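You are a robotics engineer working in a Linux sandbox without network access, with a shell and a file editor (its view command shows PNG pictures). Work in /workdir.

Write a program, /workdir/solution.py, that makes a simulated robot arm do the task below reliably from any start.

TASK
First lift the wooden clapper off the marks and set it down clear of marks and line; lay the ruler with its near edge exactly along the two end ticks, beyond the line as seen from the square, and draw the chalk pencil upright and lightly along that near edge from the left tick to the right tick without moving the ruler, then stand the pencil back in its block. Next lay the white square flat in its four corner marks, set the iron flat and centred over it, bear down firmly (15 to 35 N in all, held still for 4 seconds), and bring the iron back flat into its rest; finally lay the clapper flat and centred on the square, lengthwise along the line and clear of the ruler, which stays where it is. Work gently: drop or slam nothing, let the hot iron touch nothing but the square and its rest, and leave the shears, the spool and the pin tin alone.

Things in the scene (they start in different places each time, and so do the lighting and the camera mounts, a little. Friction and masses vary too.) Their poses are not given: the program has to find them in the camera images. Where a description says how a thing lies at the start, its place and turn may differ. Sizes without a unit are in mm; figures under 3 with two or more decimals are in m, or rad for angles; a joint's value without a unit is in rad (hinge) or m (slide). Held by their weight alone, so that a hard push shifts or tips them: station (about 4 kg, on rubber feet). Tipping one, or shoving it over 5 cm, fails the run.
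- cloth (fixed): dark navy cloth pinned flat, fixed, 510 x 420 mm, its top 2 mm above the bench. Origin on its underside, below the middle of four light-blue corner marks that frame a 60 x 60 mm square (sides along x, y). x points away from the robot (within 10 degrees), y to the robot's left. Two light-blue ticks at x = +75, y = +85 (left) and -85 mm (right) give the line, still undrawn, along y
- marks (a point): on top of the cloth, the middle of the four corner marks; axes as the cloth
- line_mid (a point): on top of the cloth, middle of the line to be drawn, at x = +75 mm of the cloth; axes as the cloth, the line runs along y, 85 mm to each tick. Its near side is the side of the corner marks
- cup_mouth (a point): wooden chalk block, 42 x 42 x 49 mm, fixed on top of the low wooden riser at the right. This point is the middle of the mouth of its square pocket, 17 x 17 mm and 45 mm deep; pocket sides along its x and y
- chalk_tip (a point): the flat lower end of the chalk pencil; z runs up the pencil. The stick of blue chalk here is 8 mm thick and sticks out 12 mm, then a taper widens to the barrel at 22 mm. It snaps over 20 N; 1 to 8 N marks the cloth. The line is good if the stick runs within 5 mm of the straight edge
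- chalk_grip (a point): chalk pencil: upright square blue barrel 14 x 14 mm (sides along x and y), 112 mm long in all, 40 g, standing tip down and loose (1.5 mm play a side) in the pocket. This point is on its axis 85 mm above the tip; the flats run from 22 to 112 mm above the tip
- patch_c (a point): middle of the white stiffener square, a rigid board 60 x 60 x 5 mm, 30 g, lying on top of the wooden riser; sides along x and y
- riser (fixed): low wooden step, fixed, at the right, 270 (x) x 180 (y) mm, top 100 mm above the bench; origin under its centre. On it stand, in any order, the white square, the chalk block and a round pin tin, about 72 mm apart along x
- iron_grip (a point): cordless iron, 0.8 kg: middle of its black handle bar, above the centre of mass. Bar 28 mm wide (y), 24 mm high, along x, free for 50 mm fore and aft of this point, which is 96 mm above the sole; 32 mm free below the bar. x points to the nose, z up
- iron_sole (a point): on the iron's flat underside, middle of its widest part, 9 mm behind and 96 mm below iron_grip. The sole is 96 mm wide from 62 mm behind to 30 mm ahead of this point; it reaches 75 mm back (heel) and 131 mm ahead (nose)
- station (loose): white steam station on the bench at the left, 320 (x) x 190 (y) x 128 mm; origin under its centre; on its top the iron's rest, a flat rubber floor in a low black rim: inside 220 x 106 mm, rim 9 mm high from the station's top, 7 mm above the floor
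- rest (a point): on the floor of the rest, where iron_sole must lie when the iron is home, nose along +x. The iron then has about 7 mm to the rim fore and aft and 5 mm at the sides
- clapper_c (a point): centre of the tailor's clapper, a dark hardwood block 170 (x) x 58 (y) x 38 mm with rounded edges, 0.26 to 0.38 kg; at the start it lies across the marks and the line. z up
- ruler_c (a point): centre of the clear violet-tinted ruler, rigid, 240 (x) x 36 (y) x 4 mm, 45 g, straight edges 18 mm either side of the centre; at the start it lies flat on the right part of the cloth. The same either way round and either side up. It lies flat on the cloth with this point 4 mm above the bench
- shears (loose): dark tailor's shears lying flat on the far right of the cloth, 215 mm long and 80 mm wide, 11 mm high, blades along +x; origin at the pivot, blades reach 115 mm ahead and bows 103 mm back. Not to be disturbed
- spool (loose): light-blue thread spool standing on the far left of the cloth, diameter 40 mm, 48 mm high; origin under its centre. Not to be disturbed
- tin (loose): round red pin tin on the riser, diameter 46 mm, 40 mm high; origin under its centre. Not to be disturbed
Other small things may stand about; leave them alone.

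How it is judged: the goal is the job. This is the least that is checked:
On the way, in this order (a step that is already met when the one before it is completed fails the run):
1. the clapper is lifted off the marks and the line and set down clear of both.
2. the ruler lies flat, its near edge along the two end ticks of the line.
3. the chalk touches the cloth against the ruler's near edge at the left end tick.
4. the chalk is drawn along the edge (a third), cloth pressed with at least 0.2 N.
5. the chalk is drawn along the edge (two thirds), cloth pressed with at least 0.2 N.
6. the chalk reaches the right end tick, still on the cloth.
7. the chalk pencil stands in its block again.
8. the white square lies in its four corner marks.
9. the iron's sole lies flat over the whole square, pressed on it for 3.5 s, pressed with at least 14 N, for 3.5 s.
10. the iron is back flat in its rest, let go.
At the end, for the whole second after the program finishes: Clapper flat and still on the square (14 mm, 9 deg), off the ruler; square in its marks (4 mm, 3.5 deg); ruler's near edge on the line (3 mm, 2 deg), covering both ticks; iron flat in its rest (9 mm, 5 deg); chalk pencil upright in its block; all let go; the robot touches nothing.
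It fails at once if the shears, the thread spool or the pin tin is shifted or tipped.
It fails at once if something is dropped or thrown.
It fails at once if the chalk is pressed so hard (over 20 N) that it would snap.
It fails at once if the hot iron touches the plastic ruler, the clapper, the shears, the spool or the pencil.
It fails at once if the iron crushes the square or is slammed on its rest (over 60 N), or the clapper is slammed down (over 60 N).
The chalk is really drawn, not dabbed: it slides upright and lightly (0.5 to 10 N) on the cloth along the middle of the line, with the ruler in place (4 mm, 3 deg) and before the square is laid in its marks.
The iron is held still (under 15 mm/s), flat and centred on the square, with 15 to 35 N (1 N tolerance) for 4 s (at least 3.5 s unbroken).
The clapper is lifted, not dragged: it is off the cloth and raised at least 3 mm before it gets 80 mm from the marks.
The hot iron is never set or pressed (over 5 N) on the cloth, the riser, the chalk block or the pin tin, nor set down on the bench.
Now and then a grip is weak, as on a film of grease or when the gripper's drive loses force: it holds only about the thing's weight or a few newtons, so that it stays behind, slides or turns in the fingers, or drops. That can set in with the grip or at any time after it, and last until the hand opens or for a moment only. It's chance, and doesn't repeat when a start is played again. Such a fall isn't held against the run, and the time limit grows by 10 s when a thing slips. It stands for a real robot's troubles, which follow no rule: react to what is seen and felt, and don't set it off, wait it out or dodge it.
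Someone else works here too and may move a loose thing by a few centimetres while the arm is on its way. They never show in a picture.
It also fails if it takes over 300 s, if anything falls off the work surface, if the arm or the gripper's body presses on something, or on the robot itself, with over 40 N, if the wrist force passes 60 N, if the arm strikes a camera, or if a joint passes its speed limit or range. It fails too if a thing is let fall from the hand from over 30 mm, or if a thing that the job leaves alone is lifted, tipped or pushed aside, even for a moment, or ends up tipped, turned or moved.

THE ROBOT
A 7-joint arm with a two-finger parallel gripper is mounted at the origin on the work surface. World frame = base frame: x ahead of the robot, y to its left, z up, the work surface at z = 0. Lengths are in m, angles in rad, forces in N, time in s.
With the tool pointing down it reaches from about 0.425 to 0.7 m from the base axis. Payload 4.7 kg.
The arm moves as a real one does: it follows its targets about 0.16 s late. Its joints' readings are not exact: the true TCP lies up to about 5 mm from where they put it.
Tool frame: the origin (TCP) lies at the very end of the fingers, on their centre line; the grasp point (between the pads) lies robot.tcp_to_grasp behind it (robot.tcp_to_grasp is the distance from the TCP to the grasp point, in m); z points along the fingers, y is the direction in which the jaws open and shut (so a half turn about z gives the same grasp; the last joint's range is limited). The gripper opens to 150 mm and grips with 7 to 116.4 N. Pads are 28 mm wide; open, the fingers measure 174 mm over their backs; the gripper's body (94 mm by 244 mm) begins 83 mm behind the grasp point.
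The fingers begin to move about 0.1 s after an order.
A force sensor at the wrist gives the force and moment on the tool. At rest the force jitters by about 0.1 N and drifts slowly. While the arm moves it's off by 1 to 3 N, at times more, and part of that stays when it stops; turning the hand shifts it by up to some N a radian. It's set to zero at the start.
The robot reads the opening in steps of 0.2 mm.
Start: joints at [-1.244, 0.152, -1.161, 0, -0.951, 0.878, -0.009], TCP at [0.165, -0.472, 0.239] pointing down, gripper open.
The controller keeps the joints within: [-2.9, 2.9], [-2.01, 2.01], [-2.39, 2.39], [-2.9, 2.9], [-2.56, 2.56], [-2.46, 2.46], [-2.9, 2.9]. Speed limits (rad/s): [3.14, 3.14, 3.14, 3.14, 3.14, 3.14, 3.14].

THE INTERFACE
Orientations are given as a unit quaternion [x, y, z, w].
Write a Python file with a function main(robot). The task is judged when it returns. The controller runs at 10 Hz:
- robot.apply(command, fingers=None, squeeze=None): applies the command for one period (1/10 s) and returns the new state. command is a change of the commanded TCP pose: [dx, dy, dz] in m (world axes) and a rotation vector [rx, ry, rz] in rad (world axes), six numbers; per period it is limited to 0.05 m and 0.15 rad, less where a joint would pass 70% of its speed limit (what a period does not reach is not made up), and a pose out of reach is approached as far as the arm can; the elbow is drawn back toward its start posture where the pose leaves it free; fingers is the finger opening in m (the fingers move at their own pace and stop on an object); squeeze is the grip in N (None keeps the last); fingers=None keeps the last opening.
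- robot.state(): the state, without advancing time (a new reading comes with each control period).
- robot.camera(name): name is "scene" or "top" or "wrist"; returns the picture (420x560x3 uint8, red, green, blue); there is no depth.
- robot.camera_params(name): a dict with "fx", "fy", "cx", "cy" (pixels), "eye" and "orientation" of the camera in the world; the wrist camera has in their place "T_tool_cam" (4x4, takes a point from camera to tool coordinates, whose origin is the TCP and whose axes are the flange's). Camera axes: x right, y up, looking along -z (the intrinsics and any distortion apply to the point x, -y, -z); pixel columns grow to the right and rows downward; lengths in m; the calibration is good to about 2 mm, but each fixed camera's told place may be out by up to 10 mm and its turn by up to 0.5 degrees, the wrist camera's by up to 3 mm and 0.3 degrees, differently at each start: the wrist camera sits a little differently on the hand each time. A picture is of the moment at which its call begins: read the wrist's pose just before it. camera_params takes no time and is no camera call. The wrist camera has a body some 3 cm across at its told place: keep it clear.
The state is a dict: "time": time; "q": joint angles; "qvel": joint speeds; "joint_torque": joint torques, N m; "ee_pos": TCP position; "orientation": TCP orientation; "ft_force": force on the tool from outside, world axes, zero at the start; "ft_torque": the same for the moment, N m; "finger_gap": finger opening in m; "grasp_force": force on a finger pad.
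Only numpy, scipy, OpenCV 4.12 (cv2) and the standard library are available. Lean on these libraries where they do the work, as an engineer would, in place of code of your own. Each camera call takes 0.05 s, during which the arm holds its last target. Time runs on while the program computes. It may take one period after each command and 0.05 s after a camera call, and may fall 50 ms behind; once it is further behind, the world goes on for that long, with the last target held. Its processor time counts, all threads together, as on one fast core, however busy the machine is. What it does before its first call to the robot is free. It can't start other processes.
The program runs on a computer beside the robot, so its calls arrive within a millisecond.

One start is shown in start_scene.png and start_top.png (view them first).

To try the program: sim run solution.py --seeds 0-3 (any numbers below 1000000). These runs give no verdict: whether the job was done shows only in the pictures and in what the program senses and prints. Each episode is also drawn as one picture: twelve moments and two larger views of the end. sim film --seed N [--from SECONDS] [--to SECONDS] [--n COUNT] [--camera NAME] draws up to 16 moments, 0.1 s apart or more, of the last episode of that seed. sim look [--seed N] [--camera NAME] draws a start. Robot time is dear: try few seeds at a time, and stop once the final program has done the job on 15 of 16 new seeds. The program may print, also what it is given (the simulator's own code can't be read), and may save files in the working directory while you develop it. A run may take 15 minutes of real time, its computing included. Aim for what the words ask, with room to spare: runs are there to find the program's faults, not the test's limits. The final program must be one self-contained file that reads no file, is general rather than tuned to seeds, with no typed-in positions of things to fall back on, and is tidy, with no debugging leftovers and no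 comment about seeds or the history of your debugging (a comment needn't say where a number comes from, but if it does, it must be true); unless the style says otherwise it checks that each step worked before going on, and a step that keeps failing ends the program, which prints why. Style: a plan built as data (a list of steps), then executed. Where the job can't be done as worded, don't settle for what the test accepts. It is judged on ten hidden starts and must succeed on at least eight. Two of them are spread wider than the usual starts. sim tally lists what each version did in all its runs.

View /workdir/start_scene.png

View /workdir/start_top.png

```bash
cd /workdir; ls -la; sim --help; sim run --help; sim look --help; sim film --help; nproc; python3 -c "import cv2,scipy,numpy;print(cv2.__version__,scipy.__version__,numpy.__version__)"; python3 -c "import matplotlib"
```

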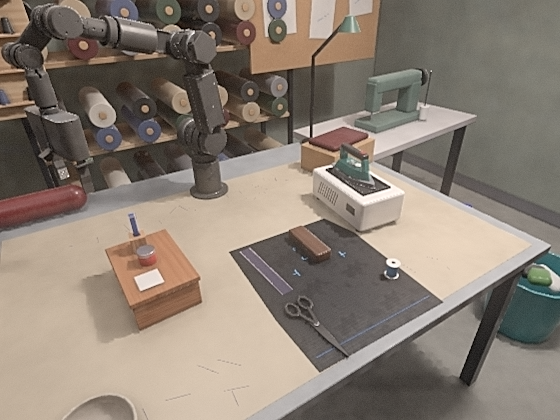

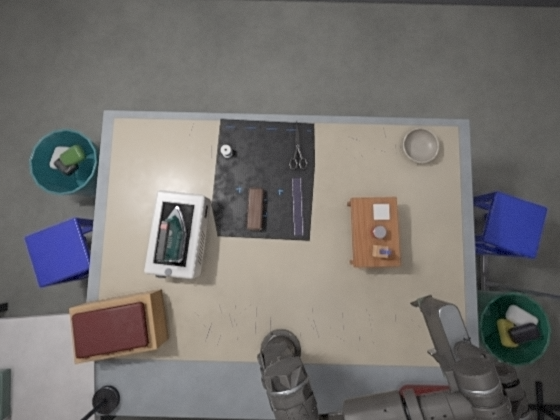

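```text
total 648
drwxr-xr-x  3 agent agent   4096 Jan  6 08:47 .
drwxr-xr-x 23 root  root    4096 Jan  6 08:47 ..
drwxr-xr-x  2 agent agent   4096 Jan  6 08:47 pics
-rw-r--r--  1 agent agent 361129 Jan  1  1970 start_scene.png
-rw-r--r--  1 agent agent 283888 Jan  1  1970 start_top.png
usage: sim [-h] {run,look,film,tally} ...

positional arguments:
  {run,look,film,tally}

options:
  -h, --help            show this help message and exit
usage: sim run [-h] [--seeds SEEDS] [--film] program

positional arguments:
  program

options:
  -h, --help     show this help message and exit
  --seeds SEEDS
  --film
usage: sim look [-h] [--seed SEED] [--camera CAMERA]

options:
  -h, --help       show this help message and exit
  --seed SEED
  --camera CAMERA
usage: sim film [-h] [--seed SEED] [--from START] [--to STOP] [--n N]
                [--camera CAMERA]

options:
  -h, --help       show this help message and exit
  --seed SEED
  --from START
  --to STOP
  --n N
  --camera CAMERA
4
4.12.0 1.16.1 2.3.5
Traceback (most recent call last):
  File "<string>", line 1, in <module>
    import matplotlib
ModuleNotFoundError: No module named 'matplotlib'
```

```bash
cd /workdir; for s in 1 2 3 4 5 6; do sim look --seed $s --camera top; done; sim look --seed 1 --camera wrist; sim look --seed 1; ls pics; sim tally
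```

```text
picture: /workdir/pics/look_1.png
picture: /workdir/pics/look_2.png
picture: /workdir/pics/look_3.png
picture: /workdir/pics/look_4.png
picture: /workdir/pics/look_5.png
picture: /workdir/pics/look_6.png
picture: /workdir/pics/look_7.png
picture: /workdir/pics/look_8.png
look_1.png
look_2.png
look_3.png
look_4.png
look_5.png
look_6.png
look_7.png
look_8.png
no runs yet
```

```bash
cd /workdir; python3 -c "
import cv2,numpy as np
I=[cv2.imread(f'pics/look_{i}.png') for i in range(1,9)]
print([i.shape for i in I])
cv2.imwrite('m.png',np.vstack([np.hstack(I[0:3]),np.hstack(I[3:6]),np.hstack([I[6],I[7],I[7]*0])]))"
```

View /workdir/m.png

```text
[(420, 560, 3), (420, 560, 3), (420, 560, 3), (420, 560, 3), (420, 560, 3), (420, 560, 3), (420, 560, 3), (420, 560, 3)]
```

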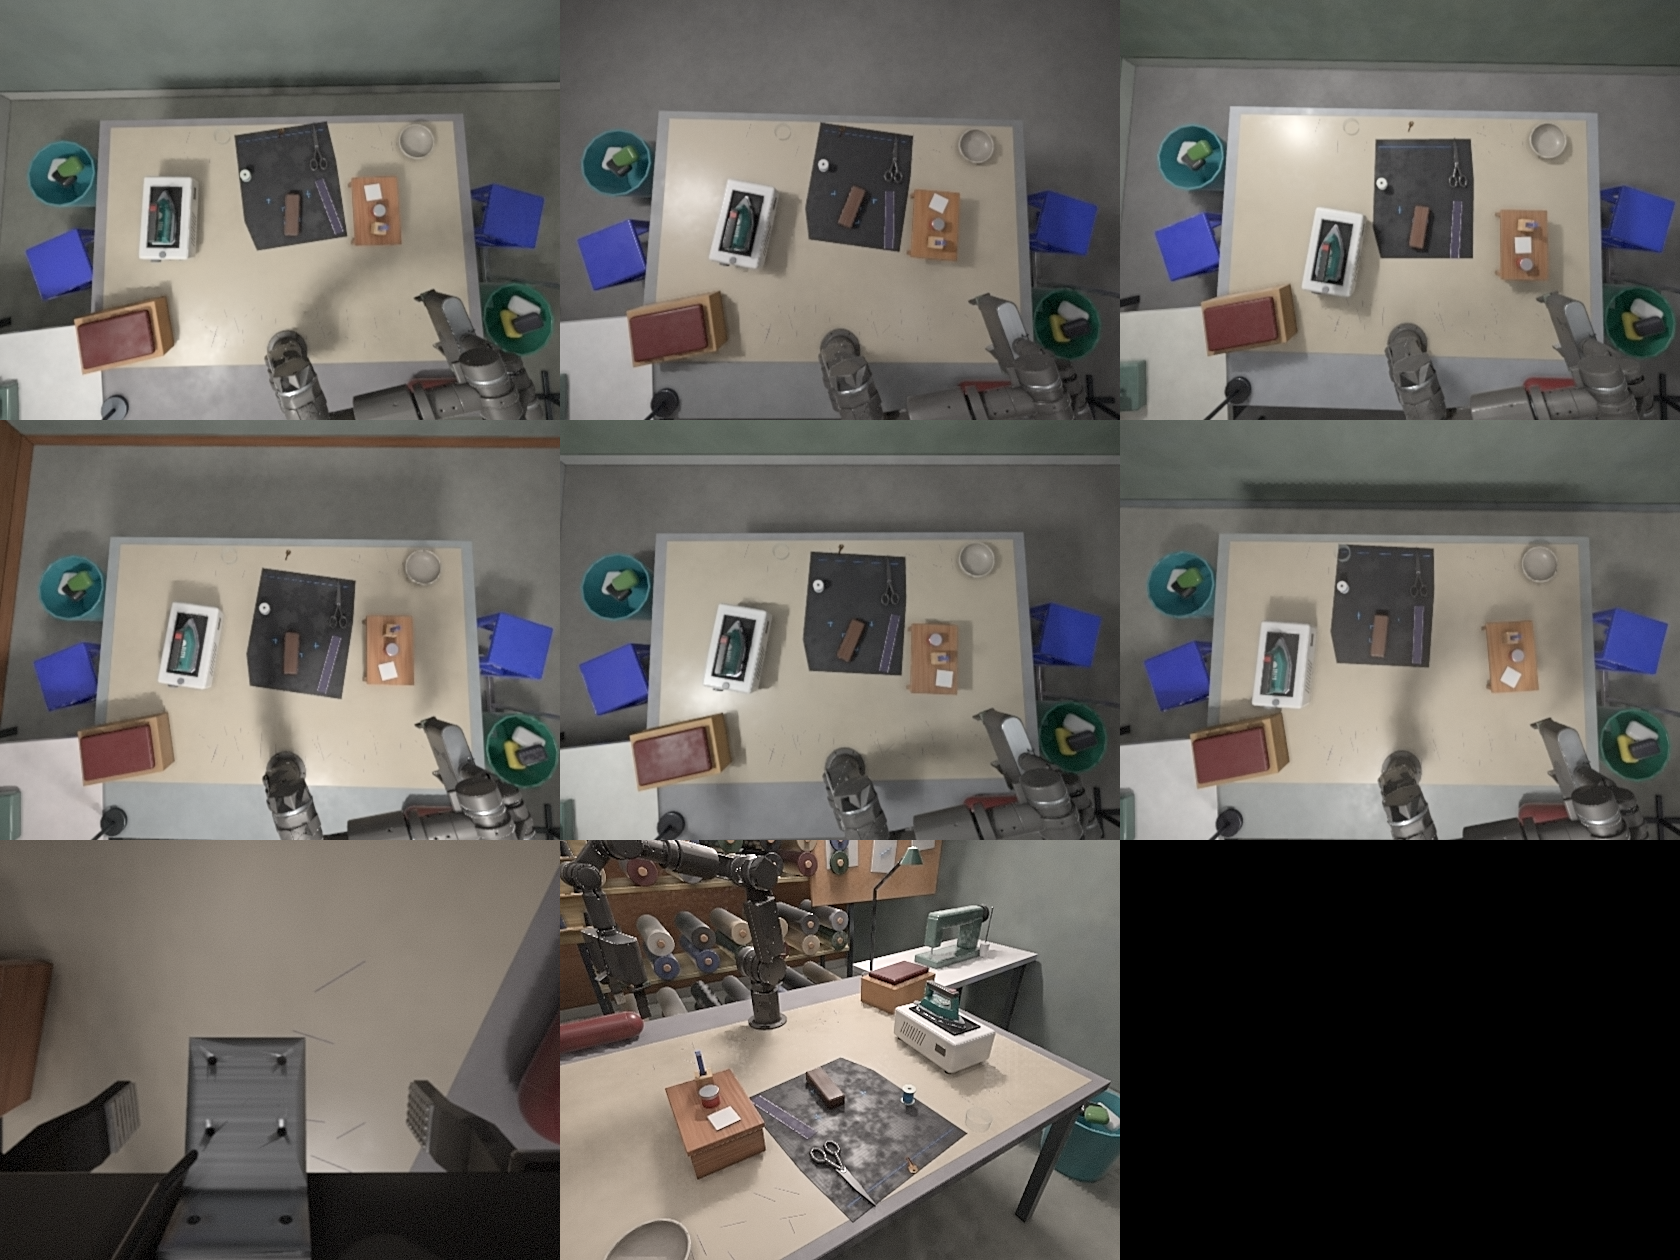

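```bash
cd /workdir; mkdir -p d; cat > ex1.py <<'E'
import numpy as np, cv2, pickle
from scipy.spatial.transform import Rotation as R
def main(robot):
    np.set_printoptions(precision=4,suppress=True)
    for n in ['scene','top','wrist']: print(n,robot.camera_params(n))
    s=robot.state(); print(s)
    print(R.from_quat(s['orientation']).as_matrix(), robot.tcp_to_grasp, [a for a in dir(robot) if a[0]!='_'])
E
sim run ex1.py --seeds 1
```

```text
seed 1: ran (1.3 s)
  peaks (forces smoothed over 0.04 s; joint_speed as a share of its limit): {'wrist_N': 4.45, 'joint_speed': 0.02}
  printed:
    scene {'fx': 361.22534639154003, 'fy': 361.22534639154003, 'cx': 281.2183537057887, 'cy': 209.10707517652926, 'eye': array([ 1.3322, -0.4587,  0.6955]), 'orientation': array([0.4292, 0.2347, 0.4277, 0.7601])}
    top {'fx': 309.79688575038716, 'fy': 309.79688575038716, 'cx': 281.7130059651925, 'cy': 206.93630030490473, 'eye': array([0.4305, 0.0187, 1.3034]), 'orientation': array([-0.0408,  0.0376,  0.7131, -0.6988])}
    wrist {'fx': 384.68461392030133, 'fy': 384.68461392030133, 'cx': 290.2655795171572, 'cy': 210.5236636983259, 'T_tool_cam': array([[-0.0001, -0.9669, -0.2553, -0.0829],
           [-1.    ,  0.0004, -0.001 , -0.0087],
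           [ 0.0011,  0.2553, -0.9669, -0.2027],
           [ 0.    ,  0.    ,  0.    ,  1.    ]])}
    {'time': 0.0, 'q': array([-1.245 ,  0.159 , -1.1717,  0.0045, -0.9565,  0.8747, -0.0093]), 'qvel': array([-0.003 , -0.0099,  0.0319,  0.0026,  0.007 ,  0.0531,  0.0011]), 'joint_torque': array([ -0.0049, -28.4103,  22.8435,  -0.8682,   2.8231,   0.1631,
             0.0057]), 'ee_pos': array([ 0.1647, -0.4668,  0.2294]), 'orientation': array([ 0.5788,  0.8154,  0.0077, -0.007 ]), 'ft_force': array([0., 0., 0.]), 'ft_torque': array([ 0.0039, -0.009 ,  0.0027]), 'grasp_force': 0.0, 'finger_gap': 0.14994}
    [[-0.3299  0.944  -0.0024]
     [ 0.9438  0.3299  0.0206]
     [ 0.0203  0.0045 -0.9998]] 0.0115 ['IKError', 'apply', 'camera', 'camera_params', 'state', 'tcp_to_grasp']
1 run
```

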